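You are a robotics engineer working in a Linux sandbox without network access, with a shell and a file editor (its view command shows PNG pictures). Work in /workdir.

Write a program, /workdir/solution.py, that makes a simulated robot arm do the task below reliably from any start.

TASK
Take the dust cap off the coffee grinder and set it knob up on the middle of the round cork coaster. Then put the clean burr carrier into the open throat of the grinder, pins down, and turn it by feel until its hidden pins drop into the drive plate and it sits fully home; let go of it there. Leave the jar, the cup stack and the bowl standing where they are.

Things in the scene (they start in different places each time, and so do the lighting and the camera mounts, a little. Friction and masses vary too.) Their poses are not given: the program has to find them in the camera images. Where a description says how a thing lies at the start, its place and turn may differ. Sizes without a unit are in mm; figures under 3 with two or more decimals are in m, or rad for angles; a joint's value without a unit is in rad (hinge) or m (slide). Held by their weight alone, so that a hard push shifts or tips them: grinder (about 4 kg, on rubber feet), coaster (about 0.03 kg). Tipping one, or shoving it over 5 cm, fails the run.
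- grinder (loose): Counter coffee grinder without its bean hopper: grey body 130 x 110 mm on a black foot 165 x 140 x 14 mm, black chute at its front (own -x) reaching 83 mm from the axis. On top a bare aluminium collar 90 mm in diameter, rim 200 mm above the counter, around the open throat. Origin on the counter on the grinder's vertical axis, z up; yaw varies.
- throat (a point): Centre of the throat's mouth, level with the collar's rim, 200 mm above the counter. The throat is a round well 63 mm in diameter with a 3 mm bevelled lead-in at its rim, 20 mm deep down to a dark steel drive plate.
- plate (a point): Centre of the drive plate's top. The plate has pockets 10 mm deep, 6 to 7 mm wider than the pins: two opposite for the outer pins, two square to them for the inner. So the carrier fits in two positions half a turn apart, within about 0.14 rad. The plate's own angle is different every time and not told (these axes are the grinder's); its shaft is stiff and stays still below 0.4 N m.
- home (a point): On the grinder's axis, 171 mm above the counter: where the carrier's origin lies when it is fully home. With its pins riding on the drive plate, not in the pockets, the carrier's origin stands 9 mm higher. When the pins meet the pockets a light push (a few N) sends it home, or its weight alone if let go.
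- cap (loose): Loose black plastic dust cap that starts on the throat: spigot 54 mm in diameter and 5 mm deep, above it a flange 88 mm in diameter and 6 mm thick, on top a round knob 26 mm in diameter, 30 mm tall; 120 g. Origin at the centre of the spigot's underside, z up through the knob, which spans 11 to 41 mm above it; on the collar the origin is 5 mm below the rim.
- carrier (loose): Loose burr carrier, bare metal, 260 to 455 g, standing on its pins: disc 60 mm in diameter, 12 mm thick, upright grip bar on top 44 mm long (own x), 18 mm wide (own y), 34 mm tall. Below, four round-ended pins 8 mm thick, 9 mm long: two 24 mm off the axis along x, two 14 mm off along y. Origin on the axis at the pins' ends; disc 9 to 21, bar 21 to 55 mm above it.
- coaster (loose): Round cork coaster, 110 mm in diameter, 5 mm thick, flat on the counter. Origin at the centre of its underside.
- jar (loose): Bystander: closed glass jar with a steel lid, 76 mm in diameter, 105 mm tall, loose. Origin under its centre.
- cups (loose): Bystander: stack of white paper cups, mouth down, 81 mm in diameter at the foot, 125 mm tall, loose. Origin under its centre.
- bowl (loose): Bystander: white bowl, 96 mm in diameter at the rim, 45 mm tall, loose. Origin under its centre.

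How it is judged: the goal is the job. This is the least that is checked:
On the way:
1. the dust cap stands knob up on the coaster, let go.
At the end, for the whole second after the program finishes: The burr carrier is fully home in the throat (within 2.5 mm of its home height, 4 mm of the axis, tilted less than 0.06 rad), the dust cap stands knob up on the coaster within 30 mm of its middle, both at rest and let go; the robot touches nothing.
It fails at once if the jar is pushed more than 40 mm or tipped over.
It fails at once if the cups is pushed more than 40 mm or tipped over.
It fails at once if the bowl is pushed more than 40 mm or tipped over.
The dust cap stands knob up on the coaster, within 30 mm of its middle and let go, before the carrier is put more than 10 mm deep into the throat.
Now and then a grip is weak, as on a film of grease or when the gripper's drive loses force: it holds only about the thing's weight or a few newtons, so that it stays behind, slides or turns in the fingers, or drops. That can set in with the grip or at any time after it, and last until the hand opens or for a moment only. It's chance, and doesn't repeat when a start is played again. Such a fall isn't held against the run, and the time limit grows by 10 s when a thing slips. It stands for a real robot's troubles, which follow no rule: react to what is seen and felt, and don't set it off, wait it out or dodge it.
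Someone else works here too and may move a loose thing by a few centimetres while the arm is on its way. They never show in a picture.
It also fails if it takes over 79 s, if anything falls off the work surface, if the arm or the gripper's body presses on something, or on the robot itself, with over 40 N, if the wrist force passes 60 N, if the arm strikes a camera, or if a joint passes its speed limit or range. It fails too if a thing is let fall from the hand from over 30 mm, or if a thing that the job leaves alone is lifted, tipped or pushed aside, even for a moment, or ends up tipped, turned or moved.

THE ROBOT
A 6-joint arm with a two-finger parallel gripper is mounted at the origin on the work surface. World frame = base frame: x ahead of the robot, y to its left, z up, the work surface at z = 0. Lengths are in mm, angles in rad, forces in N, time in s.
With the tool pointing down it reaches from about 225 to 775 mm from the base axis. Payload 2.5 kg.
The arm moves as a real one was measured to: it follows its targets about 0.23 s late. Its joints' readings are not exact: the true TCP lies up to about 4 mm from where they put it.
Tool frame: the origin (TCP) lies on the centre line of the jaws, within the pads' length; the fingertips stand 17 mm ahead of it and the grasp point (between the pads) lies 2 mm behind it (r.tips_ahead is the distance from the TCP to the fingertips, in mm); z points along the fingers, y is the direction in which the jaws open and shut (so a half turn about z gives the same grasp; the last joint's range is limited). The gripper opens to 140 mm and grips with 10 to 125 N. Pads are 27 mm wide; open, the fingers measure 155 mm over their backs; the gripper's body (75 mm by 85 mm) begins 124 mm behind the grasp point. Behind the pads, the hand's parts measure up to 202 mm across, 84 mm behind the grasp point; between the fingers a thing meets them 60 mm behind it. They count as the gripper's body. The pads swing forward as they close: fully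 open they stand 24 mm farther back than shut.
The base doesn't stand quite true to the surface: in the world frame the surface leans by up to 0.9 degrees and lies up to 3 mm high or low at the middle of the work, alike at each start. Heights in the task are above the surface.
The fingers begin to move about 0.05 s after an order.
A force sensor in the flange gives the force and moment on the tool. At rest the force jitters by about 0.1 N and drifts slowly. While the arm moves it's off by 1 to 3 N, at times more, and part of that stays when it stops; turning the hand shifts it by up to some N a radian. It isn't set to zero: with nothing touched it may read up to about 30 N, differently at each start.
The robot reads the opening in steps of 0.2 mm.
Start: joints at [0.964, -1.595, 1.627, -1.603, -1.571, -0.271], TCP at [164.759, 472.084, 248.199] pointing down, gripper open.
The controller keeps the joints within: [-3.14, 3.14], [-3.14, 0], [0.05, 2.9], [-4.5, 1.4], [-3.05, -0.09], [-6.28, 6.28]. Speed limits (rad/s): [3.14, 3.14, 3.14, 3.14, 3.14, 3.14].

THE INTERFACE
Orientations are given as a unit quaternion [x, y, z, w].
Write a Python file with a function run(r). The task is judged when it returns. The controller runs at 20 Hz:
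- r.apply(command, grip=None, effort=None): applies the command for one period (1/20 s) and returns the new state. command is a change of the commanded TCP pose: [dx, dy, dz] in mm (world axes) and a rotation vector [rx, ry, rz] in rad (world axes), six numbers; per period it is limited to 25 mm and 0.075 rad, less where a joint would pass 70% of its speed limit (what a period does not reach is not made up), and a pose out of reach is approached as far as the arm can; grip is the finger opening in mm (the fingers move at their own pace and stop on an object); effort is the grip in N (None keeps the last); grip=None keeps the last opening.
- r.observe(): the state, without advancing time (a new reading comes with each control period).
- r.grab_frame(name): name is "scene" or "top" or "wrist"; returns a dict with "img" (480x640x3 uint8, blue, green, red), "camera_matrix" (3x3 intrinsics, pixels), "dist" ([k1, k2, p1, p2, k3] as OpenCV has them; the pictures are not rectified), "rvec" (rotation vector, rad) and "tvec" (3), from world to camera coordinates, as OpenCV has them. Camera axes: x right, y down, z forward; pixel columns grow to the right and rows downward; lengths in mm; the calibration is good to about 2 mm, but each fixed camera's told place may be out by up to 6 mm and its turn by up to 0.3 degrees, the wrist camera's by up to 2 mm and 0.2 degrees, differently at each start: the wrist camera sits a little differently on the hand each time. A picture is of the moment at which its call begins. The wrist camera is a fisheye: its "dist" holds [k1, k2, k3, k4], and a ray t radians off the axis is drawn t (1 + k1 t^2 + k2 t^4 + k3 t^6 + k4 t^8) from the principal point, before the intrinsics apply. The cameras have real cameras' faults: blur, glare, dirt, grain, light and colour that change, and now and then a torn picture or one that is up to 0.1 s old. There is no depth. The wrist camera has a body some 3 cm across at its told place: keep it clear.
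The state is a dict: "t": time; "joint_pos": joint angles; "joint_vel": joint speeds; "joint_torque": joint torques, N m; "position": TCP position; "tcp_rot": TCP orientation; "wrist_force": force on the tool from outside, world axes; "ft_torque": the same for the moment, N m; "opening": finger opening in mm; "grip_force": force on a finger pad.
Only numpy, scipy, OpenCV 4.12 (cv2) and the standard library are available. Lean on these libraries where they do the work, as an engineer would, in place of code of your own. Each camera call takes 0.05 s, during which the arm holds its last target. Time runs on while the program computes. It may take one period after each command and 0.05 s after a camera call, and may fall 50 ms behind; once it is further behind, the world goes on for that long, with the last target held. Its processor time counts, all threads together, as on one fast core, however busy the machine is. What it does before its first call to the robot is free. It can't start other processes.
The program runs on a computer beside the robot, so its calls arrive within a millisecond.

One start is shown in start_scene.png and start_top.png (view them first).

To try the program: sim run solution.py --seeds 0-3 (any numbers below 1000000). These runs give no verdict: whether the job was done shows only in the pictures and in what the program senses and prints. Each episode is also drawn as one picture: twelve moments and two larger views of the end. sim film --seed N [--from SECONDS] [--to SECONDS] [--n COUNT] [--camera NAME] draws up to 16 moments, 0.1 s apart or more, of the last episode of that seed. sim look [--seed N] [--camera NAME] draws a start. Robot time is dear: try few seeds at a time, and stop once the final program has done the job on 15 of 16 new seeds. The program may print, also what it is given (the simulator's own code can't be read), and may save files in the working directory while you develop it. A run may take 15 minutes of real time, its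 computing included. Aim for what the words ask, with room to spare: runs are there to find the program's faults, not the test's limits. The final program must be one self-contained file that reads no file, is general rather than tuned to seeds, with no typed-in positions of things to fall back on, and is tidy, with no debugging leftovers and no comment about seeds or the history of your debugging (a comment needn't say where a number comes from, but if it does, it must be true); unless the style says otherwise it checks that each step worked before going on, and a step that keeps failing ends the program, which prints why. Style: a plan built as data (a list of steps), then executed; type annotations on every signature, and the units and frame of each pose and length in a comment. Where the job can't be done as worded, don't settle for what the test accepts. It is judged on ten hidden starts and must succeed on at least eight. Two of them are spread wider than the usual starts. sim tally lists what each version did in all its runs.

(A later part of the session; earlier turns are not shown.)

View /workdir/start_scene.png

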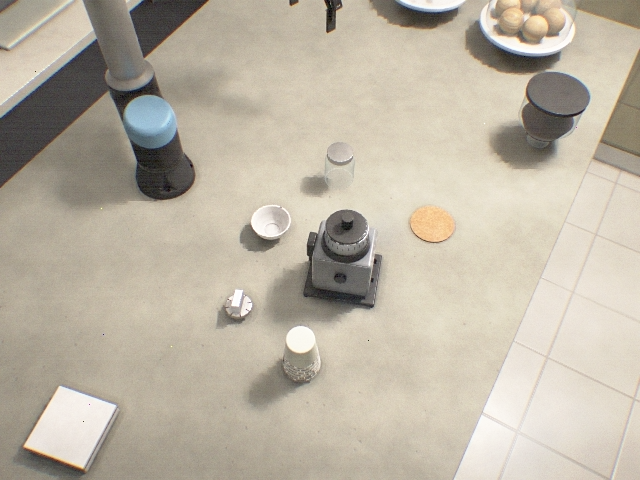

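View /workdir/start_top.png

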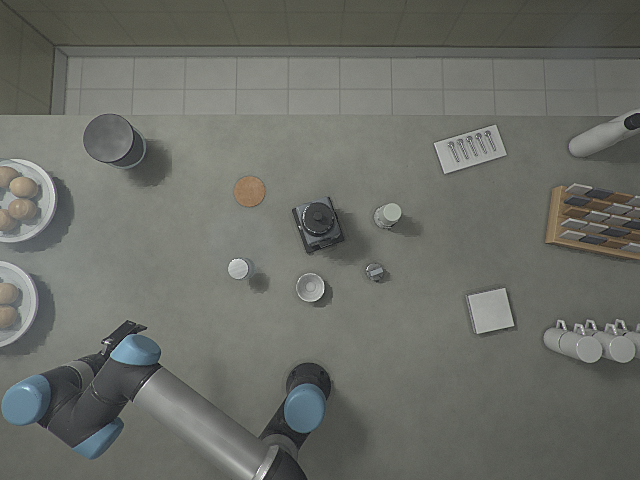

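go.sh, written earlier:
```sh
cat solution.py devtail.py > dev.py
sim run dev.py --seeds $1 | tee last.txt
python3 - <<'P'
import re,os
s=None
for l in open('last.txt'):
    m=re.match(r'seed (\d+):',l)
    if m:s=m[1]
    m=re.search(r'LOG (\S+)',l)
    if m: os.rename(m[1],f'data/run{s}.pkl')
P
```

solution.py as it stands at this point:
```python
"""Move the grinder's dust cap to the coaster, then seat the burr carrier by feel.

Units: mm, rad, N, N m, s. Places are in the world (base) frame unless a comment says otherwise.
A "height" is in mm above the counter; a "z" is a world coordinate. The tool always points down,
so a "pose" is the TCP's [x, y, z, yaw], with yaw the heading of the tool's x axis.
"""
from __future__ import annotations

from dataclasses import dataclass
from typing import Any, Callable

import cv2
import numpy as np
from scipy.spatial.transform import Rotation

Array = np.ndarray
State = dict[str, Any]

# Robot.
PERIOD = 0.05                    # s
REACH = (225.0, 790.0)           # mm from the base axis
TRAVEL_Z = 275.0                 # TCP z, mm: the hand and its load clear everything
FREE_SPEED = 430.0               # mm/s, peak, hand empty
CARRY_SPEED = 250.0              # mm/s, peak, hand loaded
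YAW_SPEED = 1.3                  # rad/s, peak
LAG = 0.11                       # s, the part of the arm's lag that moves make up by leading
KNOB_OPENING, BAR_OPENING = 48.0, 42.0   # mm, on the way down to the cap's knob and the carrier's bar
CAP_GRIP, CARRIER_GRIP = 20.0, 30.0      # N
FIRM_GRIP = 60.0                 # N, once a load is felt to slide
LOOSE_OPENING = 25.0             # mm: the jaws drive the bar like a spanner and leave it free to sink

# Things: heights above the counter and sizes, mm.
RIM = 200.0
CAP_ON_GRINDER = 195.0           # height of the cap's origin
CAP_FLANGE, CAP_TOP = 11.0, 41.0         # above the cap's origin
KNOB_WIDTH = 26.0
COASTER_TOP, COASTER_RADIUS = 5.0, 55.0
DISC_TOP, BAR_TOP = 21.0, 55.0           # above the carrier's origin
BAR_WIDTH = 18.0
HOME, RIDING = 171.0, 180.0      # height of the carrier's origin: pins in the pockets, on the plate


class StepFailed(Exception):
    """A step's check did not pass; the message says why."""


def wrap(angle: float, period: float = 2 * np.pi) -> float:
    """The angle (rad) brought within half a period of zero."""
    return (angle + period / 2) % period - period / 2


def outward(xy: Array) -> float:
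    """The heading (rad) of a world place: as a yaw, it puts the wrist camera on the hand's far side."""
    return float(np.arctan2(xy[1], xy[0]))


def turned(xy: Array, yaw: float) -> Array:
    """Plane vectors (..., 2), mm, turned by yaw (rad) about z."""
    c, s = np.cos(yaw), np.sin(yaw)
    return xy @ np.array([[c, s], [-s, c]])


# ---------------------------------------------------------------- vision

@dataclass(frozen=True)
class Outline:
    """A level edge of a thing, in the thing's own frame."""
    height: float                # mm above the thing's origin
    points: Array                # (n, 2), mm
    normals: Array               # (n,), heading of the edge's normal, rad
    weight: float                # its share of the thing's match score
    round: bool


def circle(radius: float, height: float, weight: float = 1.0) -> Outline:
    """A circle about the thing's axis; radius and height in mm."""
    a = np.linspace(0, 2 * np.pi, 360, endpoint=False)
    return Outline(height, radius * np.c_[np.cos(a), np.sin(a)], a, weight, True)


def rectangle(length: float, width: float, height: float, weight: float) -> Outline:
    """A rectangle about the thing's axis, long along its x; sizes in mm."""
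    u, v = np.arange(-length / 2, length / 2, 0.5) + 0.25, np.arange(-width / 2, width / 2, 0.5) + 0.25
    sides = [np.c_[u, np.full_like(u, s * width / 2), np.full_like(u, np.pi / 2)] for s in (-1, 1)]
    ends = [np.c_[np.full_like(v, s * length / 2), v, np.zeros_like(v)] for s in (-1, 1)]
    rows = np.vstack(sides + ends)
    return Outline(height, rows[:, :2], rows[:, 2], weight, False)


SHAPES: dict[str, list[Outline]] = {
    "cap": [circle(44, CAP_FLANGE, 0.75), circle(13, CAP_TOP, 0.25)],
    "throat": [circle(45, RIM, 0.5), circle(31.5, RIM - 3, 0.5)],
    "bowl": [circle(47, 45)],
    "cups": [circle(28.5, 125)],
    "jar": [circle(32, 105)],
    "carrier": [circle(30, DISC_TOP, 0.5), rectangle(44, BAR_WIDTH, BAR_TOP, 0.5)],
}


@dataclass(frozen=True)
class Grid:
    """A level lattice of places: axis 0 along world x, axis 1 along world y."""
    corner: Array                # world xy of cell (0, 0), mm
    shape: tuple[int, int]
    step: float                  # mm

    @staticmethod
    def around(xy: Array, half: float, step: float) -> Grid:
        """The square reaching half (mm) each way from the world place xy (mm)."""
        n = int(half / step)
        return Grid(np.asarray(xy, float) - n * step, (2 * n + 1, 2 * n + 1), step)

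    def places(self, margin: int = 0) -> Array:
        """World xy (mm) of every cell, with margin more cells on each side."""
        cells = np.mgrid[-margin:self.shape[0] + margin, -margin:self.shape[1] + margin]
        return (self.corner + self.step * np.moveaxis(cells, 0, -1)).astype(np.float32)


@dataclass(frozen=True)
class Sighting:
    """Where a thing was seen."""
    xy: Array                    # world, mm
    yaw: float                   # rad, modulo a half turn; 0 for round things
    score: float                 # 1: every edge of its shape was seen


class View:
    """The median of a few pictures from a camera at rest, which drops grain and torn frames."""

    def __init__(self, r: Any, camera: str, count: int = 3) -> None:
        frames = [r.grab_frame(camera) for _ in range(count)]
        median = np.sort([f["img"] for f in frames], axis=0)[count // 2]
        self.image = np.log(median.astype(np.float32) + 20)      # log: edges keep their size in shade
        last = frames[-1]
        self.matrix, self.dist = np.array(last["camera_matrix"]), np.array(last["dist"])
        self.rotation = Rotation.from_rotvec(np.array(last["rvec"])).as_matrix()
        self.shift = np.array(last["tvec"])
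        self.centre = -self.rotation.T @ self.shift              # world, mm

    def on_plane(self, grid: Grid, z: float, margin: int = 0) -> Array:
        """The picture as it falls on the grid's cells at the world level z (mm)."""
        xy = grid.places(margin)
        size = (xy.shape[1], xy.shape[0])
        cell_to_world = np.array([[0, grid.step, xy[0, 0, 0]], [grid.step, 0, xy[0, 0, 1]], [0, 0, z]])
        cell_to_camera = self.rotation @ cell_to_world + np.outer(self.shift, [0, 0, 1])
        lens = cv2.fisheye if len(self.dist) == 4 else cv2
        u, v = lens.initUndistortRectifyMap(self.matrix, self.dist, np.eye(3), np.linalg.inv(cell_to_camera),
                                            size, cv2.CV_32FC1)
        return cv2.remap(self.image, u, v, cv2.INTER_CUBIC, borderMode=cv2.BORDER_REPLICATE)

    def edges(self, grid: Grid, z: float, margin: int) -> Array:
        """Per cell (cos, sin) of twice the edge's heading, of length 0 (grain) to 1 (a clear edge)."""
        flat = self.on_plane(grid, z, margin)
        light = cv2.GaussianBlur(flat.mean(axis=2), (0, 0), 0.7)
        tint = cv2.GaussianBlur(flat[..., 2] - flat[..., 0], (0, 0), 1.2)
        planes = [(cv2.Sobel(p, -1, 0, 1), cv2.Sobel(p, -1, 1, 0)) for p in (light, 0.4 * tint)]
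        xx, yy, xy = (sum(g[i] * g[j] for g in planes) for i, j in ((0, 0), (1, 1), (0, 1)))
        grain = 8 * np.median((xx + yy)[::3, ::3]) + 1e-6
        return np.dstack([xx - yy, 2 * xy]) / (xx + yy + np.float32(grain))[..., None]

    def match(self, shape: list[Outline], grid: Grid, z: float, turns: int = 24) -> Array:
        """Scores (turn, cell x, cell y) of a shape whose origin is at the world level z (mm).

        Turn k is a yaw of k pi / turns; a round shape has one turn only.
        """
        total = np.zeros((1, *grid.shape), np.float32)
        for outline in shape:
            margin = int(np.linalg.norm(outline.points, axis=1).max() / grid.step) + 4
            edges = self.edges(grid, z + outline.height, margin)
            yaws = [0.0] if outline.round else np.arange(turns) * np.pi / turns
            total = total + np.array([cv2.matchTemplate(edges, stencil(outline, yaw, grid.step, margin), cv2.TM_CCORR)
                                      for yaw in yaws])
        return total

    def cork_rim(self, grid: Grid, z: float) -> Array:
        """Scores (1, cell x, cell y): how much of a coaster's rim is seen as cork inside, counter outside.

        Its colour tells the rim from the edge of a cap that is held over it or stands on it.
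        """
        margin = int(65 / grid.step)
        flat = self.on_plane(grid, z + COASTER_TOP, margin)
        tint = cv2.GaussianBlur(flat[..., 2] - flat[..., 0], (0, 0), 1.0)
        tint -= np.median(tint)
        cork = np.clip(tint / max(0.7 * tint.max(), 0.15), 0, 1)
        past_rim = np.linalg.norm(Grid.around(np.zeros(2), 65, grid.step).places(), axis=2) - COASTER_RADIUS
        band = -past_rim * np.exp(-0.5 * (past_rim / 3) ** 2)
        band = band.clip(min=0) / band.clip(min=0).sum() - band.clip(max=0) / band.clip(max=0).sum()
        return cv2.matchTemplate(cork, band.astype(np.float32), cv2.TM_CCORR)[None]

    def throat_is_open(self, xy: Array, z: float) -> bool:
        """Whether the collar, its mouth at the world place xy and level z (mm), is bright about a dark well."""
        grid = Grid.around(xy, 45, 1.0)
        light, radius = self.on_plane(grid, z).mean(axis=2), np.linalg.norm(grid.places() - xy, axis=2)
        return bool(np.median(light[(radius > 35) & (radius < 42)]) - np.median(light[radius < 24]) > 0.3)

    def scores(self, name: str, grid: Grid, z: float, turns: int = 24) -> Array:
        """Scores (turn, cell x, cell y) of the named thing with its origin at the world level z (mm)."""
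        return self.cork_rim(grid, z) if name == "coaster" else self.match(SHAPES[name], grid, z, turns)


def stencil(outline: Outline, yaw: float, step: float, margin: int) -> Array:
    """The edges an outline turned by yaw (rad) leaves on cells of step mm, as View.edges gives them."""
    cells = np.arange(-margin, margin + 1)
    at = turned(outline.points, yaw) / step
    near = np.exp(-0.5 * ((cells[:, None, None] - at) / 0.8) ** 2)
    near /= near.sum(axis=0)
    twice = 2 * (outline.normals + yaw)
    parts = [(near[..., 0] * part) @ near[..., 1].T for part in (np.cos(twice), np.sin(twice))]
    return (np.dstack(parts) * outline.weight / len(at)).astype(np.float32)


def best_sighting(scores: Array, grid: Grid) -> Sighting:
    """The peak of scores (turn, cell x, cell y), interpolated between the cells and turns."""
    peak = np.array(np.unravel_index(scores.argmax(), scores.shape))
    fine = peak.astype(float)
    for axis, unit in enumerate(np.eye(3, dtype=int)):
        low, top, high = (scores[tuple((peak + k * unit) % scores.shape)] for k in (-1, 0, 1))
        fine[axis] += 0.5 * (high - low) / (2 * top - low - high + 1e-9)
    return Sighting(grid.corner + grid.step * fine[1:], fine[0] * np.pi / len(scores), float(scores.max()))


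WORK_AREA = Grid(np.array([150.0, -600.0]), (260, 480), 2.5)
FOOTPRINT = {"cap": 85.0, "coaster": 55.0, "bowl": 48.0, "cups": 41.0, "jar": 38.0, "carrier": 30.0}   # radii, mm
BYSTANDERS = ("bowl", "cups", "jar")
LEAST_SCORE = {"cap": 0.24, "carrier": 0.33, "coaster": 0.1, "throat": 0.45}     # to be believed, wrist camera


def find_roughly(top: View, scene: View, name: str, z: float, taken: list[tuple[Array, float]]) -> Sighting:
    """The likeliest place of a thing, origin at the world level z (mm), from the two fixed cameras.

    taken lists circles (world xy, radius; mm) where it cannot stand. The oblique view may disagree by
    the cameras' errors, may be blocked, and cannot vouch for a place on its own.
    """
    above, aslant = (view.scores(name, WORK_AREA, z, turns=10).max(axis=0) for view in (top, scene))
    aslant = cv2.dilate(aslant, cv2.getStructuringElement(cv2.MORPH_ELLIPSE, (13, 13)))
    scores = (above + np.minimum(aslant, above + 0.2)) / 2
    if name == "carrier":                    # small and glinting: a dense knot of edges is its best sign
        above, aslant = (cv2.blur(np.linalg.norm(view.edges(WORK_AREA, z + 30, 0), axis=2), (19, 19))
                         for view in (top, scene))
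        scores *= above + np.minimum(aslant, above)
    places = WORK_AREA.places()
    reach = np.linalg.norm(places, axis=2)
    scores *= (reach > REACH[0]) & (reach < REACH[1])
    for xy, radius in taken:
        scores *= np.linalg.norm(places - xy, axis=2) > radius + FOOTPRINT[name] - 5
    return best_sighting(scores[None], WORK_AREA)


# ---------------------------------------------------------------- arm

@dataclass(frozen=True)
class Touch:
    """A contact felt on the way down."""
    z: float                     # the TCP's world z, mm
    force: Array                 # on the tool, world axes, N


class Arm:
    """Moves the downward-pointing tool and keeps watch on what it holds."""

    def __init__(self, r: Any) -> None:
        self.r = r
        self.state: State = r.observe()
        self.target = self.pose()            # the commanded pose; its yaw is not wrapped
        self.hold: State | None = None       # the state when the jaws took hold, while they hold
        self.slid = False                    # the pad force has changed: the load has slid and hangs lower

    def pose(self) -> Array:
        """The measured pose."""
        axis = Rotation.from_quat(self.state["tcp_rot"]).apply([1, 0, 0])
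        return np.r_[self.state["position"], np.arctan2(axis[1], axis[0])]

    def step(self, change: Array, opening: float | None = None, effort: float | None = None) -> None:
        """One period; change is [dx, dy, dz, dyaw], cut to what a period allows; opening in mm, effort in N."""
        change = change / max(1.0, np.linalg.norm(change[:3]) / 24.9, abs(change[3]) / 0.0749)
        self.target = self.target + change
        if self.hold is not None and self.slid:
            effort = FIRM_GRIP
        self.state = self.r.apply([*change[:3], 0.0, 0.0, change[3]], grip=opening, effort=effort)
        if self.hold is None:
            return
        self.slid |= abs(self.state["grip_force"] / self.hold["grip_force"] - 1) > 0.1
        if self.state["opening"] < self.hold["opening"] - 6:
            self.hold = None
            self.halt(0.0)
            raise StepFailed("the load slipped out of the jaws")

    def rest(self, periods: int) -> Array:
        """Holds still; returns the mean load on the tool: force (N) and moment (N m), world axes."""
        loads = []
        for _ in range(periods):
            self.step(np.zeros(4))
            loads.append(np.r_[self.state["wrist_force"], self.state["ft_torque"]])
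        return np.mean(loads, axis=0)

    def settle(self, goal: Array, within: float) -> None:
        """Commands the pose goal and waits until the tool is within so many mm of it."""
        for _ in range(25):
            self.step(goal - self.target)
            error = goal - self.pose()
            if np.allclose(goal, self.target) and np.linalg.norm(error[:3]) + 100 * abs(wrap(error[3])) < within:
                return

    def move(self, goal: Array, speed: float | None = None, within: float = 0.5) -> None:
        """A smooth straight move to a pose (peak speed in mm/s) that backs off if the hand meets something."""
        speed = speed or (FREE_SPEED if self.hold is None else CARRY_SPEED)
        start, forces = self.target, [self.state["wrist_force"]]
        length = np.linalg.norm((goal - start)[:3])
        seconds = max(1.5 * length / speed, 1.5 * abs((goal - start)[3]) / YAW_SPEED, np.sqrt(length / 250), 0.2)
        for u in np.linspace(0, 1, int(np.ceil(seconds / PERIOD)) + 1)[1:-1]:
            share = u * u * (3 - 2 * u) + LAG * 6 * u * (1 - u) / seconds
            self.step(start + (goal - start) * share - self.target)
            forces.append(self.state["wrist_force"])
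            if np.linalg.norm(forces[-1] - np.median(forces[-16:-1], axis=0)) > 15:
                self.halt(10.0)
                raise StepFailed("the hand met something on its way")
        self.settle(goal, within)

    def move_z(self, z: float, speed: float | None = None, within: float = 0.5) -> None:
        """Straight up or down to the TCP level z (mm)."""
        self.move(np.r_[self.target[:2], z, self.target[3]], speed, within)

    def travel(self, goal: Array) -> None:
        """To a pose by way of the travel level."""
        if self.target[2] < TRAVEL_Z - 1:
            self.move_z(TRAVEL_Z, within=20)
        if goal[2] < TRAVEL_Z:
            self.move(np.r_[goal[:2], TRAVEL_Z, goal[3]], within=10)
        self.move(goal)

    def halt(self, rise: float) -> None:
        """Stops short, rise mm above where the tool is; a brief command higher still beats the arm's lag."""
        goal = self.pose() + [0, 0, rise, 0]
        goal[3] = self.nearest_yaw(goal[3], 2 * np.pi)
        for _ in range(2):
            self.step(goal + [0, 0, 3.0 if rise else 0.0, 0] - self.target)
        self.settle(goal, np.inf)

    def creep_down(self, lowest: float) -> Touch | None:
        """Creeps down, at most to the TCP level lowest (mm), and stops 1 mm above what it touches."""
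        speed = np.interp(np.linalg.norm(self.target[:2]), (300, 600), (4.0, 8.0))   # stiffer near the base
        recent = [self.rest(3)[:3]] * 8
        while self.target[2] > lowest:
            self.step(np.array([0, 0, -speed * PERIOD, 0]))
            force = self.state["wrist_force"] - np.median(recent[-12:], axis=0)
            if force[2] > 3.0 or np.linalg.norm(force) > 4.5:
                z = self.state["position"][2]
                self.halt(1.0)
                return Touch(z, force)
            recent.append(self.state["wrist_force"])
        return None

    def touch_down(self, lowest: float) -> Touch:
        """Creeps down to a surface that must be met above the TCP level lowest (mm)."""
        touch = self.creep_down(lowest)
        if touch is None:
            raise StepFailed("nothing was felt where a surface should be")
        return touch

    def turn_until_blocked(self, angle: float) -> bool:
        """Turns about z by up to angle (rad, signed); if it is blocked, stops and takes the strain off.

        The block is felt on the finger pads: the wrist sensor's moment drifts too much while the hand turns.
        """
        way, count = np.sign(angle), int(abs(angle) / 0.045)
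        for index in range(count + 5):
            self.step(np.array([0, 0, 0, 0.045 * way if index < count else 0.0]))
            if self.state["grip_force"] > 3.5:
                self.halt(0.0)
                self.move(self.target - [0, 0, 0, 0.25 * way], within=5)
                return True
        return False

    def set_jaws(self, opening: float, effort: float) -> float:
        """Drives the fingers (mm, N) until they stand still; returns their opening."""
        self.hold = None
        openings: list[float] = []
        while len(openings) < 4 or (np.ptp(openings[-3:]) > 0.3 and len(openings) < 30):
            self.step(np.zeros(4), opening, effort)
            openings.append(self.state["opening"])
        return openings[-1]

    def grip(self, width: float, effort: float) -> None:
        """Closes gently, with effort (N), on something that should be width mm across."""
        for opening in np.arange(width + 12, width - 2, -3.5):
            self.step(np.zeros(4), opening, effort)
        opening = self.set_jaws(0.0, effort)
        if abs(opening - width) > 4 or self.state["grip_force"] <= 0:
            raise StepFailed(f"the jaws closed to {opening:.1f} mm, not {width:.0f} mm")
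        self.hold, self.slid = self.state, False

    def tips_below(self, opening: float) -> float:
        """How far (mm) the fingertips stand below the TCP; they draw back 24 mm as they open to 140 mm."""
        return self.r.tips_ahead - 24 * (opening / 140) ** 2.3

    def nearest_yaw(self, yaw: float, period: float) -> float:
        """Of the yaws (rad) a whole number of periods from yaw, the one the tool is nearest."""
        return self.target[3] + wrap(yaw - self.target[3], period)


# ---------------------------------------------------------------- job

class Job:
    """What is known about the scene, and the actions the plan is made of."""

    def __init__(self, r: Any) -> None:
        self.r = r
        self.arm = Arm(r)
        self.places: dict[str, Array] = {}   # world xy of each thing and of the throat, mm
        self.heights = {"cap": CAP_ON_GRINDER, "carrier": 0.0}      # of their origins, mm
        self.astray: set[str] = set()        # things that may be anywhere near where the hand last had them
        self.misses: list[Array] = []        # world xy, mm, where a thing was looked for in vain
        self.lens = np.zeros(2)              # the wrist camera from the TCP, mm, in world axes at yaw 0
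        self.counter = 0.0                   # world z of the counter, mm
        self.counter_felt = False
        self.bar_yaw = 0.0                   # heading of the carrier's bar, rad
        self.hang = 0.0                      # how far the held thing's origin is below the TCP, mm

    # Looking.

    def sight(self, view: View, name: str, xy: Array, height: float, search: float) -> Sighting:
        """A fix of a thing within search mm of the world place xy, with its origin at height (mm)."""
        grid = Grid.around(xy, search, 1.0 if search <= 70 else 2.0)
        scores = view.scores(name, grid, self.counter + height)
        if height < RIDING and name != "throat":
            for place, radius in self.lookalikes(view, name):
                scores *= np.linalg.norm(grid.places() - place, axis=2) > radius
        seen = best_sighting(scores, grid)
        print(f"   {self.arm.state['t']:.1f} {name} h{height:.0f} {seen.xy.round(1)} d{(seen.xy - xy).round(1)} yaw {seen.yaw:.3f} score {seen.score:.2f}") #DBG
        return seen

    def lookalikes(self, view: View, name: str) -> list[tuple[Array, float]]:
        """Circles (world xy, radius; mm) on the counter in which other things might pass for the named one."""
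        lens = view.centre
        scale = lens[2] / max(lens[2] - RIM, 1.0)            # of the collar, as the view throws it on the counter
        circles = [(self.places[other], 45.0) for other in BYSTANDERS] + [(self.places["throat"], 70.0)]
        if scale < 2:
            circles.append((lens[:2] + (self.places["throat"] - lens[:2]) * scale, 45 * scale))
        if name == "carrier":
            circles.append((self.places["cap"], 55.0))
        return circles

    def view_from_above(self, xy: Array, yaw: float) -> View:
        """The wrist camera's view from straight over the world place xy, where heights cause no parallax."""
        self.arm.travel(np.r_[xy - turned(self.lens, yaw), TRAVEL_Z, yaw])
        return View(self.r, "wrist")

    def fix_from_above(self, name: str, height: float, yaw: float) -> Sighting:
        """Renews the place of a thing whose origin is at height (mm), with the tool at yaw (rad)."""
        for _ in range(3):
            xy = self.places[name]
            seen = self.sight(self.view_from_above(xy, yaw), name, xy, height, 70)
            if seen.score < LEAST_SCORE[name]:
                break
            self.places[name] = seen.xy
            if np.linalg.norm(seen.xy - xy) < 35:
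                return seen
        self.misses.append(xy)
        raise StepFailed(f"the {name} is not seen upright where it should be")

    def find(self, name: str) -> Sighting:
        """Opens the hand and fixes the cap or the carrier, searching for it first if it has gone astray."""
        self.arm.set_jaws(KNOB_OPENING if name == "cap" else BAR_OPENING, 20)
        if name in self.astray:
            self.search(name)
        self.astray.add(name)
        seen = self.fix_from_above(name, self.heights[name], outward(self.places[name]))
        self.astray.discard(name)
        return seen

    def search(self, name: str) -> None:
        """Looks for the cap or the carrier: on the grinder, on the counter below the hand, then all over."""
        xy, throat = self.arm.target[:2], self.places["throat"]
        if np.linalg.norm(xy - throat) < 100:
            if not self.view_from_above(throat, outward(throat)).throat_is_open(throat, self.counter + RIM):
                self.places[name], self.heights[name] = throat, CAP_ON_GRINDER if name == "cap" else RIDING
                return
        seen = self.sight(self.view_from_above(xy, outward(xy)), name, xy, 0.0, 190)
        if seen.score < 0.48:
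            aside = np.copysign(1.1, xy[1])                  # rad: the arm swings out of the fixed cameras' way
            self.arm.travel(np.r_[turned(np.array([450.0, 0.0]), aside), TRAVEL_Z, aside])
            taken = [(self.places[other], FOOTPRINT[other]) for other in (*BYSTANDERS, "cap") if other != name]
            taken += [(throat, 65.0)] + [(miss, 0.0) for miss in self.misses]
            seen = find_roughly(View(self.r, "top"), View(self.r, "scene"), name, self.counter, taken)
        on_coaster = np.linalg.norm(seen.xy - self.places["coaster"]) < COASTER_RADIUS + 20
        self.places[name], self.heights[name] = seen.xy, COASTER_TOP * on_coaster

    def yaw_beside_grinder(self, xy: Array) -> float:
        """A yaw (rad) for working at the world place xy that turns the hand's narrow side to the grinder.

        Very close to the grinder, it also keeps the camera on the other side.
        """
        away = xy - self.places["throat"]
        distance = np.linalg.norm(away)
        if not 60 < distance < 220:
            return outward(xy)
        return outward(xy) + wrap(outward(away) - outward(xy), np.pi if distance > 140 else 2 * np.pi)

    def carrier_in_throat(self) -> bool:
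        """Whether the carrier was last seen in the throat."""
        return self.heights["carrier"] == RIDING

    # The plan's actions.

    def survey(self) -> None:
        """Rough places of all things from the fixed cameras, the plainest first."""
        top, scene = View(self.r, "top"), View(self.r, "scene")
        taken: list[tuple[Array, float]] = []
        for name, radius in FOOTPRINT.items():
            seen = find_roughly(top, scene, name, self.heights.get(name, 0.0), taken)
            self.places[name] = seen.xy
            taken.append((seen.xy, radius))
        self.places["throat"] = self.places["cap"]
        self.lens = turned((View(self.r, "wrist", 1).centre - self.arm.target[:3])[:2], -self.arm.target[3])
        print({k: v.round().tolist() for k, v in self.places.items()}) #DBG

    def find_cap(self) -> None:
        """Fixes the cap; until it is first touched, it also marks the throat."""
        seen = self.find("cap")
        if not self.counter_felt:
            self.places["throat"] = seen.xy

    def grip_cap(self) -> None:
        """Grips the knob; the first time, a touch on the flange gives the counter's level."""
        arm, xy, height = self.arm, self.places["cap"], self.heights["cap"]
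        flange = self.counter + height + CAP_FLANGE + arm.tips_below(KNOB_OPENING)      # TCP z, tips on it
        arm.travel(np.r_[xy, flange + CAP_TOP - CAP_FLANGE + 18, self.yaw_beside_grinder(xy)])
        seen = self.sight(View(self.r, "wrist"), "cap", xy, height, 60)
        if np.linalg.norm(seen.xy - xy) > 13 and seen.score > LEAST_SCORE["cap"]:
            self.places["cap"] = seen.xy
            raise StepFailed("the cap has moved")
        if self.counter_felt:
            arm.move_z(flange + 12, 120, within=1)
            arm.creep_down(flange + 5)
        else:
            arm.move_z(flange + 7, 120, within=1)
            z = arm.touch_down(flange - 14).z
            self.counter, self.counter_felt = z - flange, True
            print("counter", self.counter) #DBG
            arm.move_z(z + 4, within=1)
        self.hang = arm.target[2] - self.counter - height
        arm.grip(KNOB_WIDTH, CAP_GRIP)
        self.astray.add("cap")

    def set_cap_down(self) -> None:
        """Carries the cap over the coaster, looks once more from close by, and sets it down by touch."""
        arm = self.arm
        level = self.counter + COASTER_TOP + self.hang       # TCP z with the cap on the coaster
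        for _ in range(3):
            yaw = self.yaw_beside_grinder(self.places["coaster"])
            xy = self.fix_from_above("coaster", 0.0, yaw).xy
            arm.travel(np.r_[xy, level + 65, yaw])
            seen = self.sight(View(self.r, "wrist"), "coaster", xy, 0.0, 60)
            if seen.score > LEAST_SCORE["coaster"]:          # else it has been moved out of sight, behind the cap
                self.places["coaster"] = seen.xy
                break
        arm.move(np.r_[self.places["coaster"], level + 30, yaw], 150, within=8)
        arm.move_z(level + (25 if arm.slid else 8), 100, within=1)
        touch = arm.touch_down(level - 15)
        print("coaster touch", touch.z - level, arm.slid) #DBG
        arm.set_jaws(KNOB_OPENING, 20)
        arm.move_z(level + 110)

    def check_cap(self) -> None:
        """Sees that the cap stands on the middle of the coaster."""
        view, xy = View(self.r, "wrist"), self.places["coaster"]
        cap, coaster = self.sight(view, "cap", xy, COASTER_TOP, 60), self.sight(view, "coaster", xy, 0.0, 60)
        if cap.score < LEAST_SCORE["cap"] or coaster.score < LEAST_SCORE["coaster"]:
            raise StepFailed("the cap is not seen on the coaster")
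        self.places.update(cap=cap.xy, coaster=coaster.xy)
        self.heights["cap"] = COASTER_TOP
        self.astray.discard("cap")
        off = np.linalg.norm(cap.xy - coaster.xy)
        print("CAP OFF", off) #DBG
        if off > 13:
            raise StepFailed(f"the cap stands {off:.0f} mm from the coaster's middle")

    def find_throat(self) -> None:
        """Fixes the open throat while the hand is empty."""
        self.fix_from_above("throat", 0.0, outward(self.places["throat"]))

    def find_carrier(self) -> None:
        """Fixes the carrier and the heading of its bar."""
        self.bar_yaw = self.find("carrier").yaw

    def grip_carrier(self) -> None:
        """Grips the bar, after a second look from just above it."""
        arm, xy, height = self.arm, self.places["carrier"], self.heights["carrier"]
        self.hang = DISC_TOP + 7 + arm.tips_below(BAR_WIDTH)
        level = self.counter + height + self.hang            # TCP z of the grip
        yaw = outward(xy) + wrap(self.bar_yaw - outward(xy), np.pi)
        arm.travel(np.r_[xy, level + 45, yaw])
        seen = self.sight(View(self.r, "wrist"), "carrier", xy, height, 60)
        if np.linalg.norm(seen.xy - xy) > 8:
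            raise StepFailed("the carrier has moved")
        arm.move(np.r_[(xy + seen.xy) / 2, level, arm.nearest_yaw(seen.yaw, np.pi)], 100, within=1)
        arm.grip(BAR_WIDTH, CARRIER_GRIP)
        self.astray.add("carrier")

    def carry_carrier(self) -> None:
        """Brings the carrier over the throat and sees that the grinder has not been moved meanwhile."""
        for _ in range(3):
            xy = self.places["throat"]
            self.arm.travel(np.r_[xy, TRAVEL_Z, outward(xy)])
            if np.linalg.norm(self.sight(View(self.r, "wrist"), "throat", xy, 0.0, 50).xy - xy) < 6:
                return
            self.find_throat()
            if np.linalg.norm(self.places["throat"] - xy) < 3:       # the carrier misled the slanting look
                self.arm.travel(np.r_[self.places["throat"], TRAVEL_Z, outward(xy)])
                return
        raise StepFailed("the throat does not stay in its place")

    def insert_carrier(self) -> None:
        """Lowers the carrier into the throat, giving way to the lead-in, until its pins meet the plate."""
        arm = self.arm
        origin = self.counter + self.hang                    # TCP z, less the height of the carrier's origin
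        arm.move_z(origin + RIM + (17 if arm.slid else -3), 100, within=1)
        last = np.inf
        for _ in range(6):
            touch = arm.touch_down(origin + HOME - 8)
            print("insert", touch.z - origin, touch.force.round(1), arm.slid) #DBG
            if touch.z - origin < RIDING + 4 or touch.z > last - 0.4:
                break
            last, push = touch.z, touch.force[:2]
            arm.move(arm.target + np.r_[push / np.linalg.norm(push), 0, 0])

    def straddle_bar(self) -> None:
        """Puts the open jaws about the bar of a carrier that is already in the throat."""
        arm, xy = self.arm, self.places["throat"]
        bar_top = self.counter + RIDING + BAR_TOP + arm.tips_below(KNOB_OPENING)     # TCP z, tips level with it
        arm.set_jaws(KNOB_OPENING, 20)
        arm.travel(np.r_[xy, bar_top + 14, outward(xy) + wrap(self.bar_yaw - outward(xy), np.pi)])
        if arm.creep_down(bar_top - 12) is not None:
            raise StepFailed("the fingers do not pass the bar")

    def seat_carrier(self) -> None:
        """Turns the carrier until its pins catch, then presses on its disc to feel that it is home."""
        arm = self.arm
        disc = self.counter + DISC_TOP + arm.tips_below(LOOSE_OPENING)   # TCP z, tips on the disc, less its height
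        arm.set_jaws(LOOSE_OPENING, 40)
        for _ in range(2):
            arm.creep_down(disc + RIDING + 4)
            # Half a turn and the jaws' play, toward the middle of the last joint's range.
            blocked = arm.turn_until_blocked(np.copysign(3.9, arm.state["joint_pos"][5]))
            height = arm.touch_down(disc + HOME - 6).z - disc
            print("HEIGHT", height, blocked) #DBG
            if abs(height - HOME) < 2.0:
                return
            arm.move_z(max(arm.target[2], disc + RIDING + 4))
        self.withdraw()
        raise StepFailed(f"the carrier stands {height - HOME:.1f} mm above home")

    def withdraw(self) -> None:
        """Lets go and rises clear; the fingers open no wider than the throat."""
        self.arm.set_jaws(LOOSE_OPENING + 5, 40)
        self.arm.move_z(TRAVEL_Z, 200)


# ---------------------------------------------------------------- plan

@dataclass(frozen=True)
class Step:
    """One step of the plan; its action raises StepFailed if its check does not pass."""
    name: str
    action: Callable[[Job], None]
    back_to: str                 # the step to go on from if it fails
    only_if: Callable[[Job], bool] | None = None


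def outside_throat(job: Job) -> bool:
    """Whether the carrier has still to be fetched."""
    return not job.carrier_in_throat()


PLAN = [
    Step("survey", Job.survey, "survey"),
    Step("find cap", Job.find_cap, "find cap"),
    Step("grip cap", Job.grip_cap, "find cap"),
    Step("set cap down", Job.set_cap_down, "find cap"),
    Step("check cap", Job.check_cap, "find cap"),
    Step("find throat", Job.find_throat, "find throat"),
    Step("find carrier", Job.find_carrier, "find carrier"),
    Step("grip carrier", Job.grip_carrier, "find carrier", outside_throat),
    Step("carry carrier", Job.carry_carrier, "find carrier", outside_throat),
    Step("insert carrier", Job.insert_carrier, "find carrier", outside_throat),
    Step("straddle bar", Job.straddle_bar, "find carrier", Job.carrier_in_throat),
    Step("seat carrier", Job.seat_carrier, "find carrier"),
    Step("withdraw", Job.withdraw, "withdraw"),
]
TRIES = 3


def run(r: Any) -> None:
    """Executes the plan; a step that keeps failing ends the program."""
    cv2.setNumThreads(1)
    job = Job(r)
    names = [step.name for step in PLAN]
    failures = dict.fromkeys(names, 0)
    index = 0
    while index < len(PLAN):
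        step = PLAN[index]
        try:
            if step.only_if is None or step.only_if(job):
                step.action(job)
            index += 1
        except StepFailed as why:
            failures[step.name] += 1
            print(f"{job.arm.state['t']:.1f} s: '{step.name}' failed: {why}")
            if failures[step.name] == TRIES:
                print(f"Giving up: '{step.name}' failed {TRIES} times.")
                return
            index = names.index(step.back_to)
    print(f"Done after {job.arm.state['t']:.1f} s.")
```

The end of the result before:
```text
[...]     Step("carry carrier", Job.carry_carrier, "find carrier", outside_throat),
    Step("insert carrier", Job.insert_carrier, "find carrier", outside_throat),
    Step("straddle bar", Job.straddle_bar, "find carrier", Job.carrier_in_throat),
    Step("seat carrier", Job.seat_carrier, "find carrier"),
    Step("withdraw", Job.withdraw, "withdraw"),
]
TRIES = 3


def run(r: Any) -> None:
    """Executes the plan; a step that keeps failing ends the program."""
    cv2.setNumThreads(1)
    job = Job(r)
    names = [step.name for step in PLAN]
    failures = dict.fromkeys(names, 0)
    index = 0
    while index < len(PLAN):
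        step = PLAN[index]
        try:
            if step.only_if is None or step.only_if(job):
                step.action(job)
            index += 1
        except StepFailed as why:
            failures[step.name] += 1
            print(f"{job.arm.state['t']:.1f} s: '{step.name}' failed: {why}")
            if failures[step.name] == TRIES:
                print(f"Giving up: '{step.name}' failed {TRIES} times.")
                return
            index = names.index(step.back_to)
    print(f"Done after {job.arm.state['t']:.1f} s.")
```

```bash
cd /workdir; python3 - <<'E'
s=open('solution.py').read()
def rep(a,b):
    global s
    assert s.count(a)==1,(s.count(a),a);s=s.replace(a,b)
def between(a,b,new):
    global s
    i=s.index(a);j=s.index(b,i);s=s[:i]+new+s[j:]
rep('''            index = names.index(step.back_to)
''','''            if job.arm.hold is None:
                index = names.index(step.back_to)
''')
rep("# the step to go on from if it fails","# where to go on from if it fails; with a load still held, it is simply repeated")
between('    def settle(','    def move(','''    def here(self) -> Array:
        """The measured pose, with its yaw counted in the same turn as the target's."""
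        pose = self.pose()
        return np.r_[pose[:3], self.nearest_yaw(pose[3], 2 * np.pi)]

    def settle(self, goal: Array, within: float) -> None:
        """Commands the pose goal and waits until the tool is within so many mm of it."""
        for _ in range(3):
            for _ in range(24):
                self.step(goal - self.target)
                error = goal - self.here()
                if np.allclose(goal, self.target) and np.linalg.norm(error[:3]) + 100 * abs(error[3]) < within:
                    return
            self.target = self.here()        # the controller does not make up commands it had to cut
        raise StepFailed("the arm does not reach its goal")

''')
rep('''        goal = self.pose() + [0, 0, rise, 0]
        goal[3] = self.nearest_yaw(goal[3], 2 * np.pi)
''','''        goal = self.here() + [0, 0, rise, 0]
''')
rep('''        self.arm.travel(np.r_[xy - turned(self.lens, yaw), TRAVEL_Z, yaw])
''','''        tcp = xy - turned(self.lens, yaw)
        reach = np.linalg.norm(tcp)
        self.arm.travel(np.r_[tcp * np.clip(reach, REACH[0] + 30, REACH[1] - 40) / reach, TRAVEL_Z, yaw])
''')
rep('''        self.fix_from_above("throat", 0.0, outward(self.places["throat"]))''','''        self.fix_from_above("throat", 0.0, outward(self.places["throat"]))''')
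open('solution.py','w').write(s)
E
: > all.txt; bash go.sh 31 "(1,1.1)" >> all.txt;  bash go.sh 38 "(2,4.6)" >> all.txt; bash go.sh 32 "(1,1.35)" >> all.txt; bash go.sh 37 "(2,4.0)" >> all.txt; sed 's/ *peaks (forces.*limit)://' all.txt | cut -c1-130
```

```text
seed 31: ran (29.01 s, 0.76 s of it while the program computed)
 {'wrist_N': 7.16, 'joint_speed': 0.41}
  printed:
    {'cap': [702.0, 4.0], 'coaster': [573.0, -320.0], 'bowl': [408.0, -224.0], 'cups': [630.0, 276.0], 'jar': [471.0, -12.0], 'car
       4.4 cap h195 [698.4   5.7] d[-3.3  1.6] yaw 0.000 score 0.60
       5.5 cap h195 [703.7   4.9] d[ 5.3 -0.8] yaw 0.000 score 0.42
    counter -3.0984852645191836
    INJECT 9.6917 [688.  -9. 275.]
    10.1 s: 'set cap down' failed: the load slipped out of the jaws
       12.1 cap h0 [550.3  14.4] d[-117.2   54.8] yaw 0.000 score 0.34
       17.2 cap h0 [471.4 250.6] d[-7.3 13.6] yaw 0.000 score 0.34
       19.1 cap h0 [461.4 226.7] d[-10.  -23.9] yaw 0.000 score 0.26
    19.1 s: 'grip cap' failed: the cap has moved
       21.3 cap h0 [472.7 255.3] d[11.3 28.6] yaw 0.000 score 0.32
       23.3 cap h0 [461.5 239.8] d[-11.2 -15.5] yaw 0.000 score 0.28
    23.3 s: 'grip cap' failed: the cap has moved
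       25.5 cap h0 [470.8 250.2] d[ 9.2 10.3] yaw 0.000 score 0.35
       27.5 cap h0 [463.6 236. ] d[ -7.2 -14.1] yaw 0.000 score 0.27
    27.5 s: 'grip cap' failed: the cap has moved
    Giving up: 'grip cap' failed 3 times.
    LOG data/r_bfce3c.pkl
seed 31 drawn, picture: /workdir/pics/film_67_31.png
1 run
seed 38: ran (56.23 s, 0.78 s of it while the program computed)
 {'wrist_N': 9.54, 'joint_speed': 0.44}; upsets: ['coaster was moved 34 mm at 15.9 s']
  printed:
    {'cap': [661.0, 70.0], 'coaster': [590.0, -204.0], 'bowl': [459.0, -56.0], 'cups': [575.0, 318.0], 'jar': [409.0, -250.0], 'ca
       4.2 cap h195 [653.8  70.9] d[-7.7  1. ] yaw 0.000 score 0.66
       5.3 cap h195 [653.6  71.2] d[-0.2  0.3] yaw 0.000 score 0.47
    counter -2.6407612197158414
    9.1 s: 'set cap down' failed: the load slipped out of the jaws
       11.0 cap h195 [652.8  71.2] d[-1.   0.2] yaw 0.000 score 0.69
       12.1 cap h195 [652.5  71.1] d[-0.3 -0. ] yaw 0.000 score 0.50
       16.8 coaster h0 [ 586.8 -235.5] d[ -3.5 -31.9] yaw 0.000 score 0.45
    INJECT 18.7583 [ 587. -235.  101.]
       18.9 coaster h0 [ 590.4 -237.6] d[ 3.6 -2.1] yaw 0.000 score 0.41
    19.3 s: 'set cap down' failed: the load slipped out of the jaws
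       21.4 cap h0 [ 590.5 -227.8] d[3.6 7.7] yaw 0.000 score 0.69
       22.0 cap h5 [ 591.6 -227.6] d[1.1 0.3] yaw 0.000 score 0.72
       23.9 cap h5 [ 590.  -228.4] d[-1.6 -0.8] yaw 0.000 score 0.60
       28.4 coaster h0 [ 587.4 -235.4] d[-2.9  2.2] yaw 0.000 score 0.47
       30.4 coaster h0 [ 590.  -237.2] d[ 2.6 -1.8] yaw 0.000 score 0.32
    coaster touch 0.3407773457877994 False
       34.1 cap h5 [ 588.5 -237. ] d[-1.5  0.2] yaw 0.000 score 0.74
       34.1 coaster h0 [ 589.6 -237.3] d[-0.4 -0.1] yaw 0.000 score 0.49
    CAP OFF 1.1312982018247584
       36.4 throat h0 [654.1  71.1] d[0.3 0.1] yaw 0.000 score 0.84
       38.1 carrier h0 [398.9 226.3] d[-6.6  0.9] yaw 2.907 score 0.50
       40.4 carrier h0 [394.5 226.4] d[-4.4  0.1] yaw 2.962 score 0.43
       45.5 throat h0 [655.4  70.9] d[ 1.3 -0.2] yaw 0.000 score 0.37
    insert 183.45667507899162 [2.3 0.3 3.5] False
    HEIGHT 170.7330362970063 True
    Done after 54.9 s.
    LOG data/r_20c294.pkl
seed 38 drawn, picture: /workdir/pics/film_68_38.png
1 run
seed 32: ran (28.8 s, 0.8 s of it while the program computed)
 {'wrist_N': 8.11, 'joint_speed': 0.45}
  printed:
    {'cap': [612.0, -31.0], 'coaster': [511.0, -168.0], 'bowl': [481.0, 220.0], 'cups': [440.0, 62.0], 'jar': [580.0, -326.0], 'ca
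       4.3 cap h195 [610.8 -38.5] d[-1.2 -7.9] yaw 0.000 score 0.62
       5.4 cap h195 [618.7 -38.4] d[7.9 0.1] yaw 0.000 score 0.44
    counter -3.046483111165088
    INJECT 9.8833 [ 564. -109.  275.]
    10.3 s: 'set cap down' failed: the load slipped out of the jaws
       11.9 cap h0 [ 397.6 -129.5] d[-132.5   30.1] yaw 0.000 score 0.35
       17.1 cap h0 [503.8 439.7] d[ 8.7 -7.8] yaw 0.000 score 0.37
       19.0 cap h0 [478.2 439.5] d[-25.5  -0.2] yaw 0.000 score 0.26
    19.0 s: 'grip cap' failed: the cap has moved
       21.2 cap h0 [489.8 446.4] d[11.6  6.9] yaw 0.000 score 0.39
       23.1 cap h0 [485.  428.3] d[ -4.8 -18. ] yaw 0.000 score 0.31
    23.1 s: 'grip cap' failed: the cap has moved
       25.3 cap h0 [486.1 443.6] d[ 1.1 15.3] yaw 0.000 score 0.37
       27.3 cap h0 [485.  430.3] d[ -1.2 -13.3] yaw 0.000 score 0.31
    27.3 s: 'grip cap' failed: the cap has moved
    Giving up: 'grip cap' failed 3 times.
    LOG data/r_88fc4c.pkl
seed 32 drawn, picture: /workdir/pics/film_69_32.png
1 run
seed 37: ran (62.98 s, 0.97 s of it while the program computed)
 {'wrist_N': 51.99, 'joint_speed': 0.52}
  printed:
    {'cap': [620.0, 36.0], 'coaster': [540.0, 219.0], 'bowl': [597.0, 315.0], 'cups': [400.0, -217.0], 'jar': [474.0, -22.0], 'car
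       4.3 cap h195 [615.2  37.3] d[-4.5  1.4] yaw 0.000 score 0.62
       5.4 cap h195 [621.8  37.4] d[6.7 0.1] yaw 0.000 score 0.45
    counter -2.66904594446774
       11.0 coaster h0 [536.7 220.7] d[-3.3  1.3] yaw 0.000 score 0.43
       13.1 coaster h0 [536.1 218.9] d[-0.6 -1.8] yaw 0.000 score 0.28
    coaster touch 6.697325291531328 True
       18.0 cap h5 [535.8 221.3] d[-0.3  2.5] yaw 0.000 score 0.56
       18.0 coaster h0 [535.9 221.7] d[-0.2  2.9] yaw 0.000 score 0.39
    CAP OFF 0.4466422358255755
       20.6 throat h0 [614.3  37.6] d[-0.9  0.3] yaw 0.000 score 0.87
       22.3 carrier h0 [ 549.9 -253.2] d[-4.2  0.8] yaw 2.823 score 0.60
       24.2 carrier h0 [ 552.3 -254.1] d[ 2.4 -0.9] yaw 2.777 score 0.43
       29.1 throat h0 [616.   37.9] d[1.7 0.3] yaw 0.000 score 0.38
    INJECT 29.5167 [614.  38. 268.]
    29.9 s: 'insert carrier' failed: the load slipped out of the jaws
       31.9 carrier h180 [616.4  38.6] d[2.1 1. ] yaw -0.004 score 0.55
    HEIGHT 193.25972532382272 True
    HEIGHT 183.02344438738226 True
    45.8 s: 'seat carrier' failed: the carrier stands 12.0 mm above home
       46.9 carrier h180 [613.4  33.6] d[-2.9 -5. ] yaw 2.788 score 0.71
    HEIGHT 170.71463865258923 True
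    Done after 61.7 s.
    LOG data/r_b42f15.pkl
seed 37 drawn, picture: /workdir/pics/film_70_37.png
1 run
```

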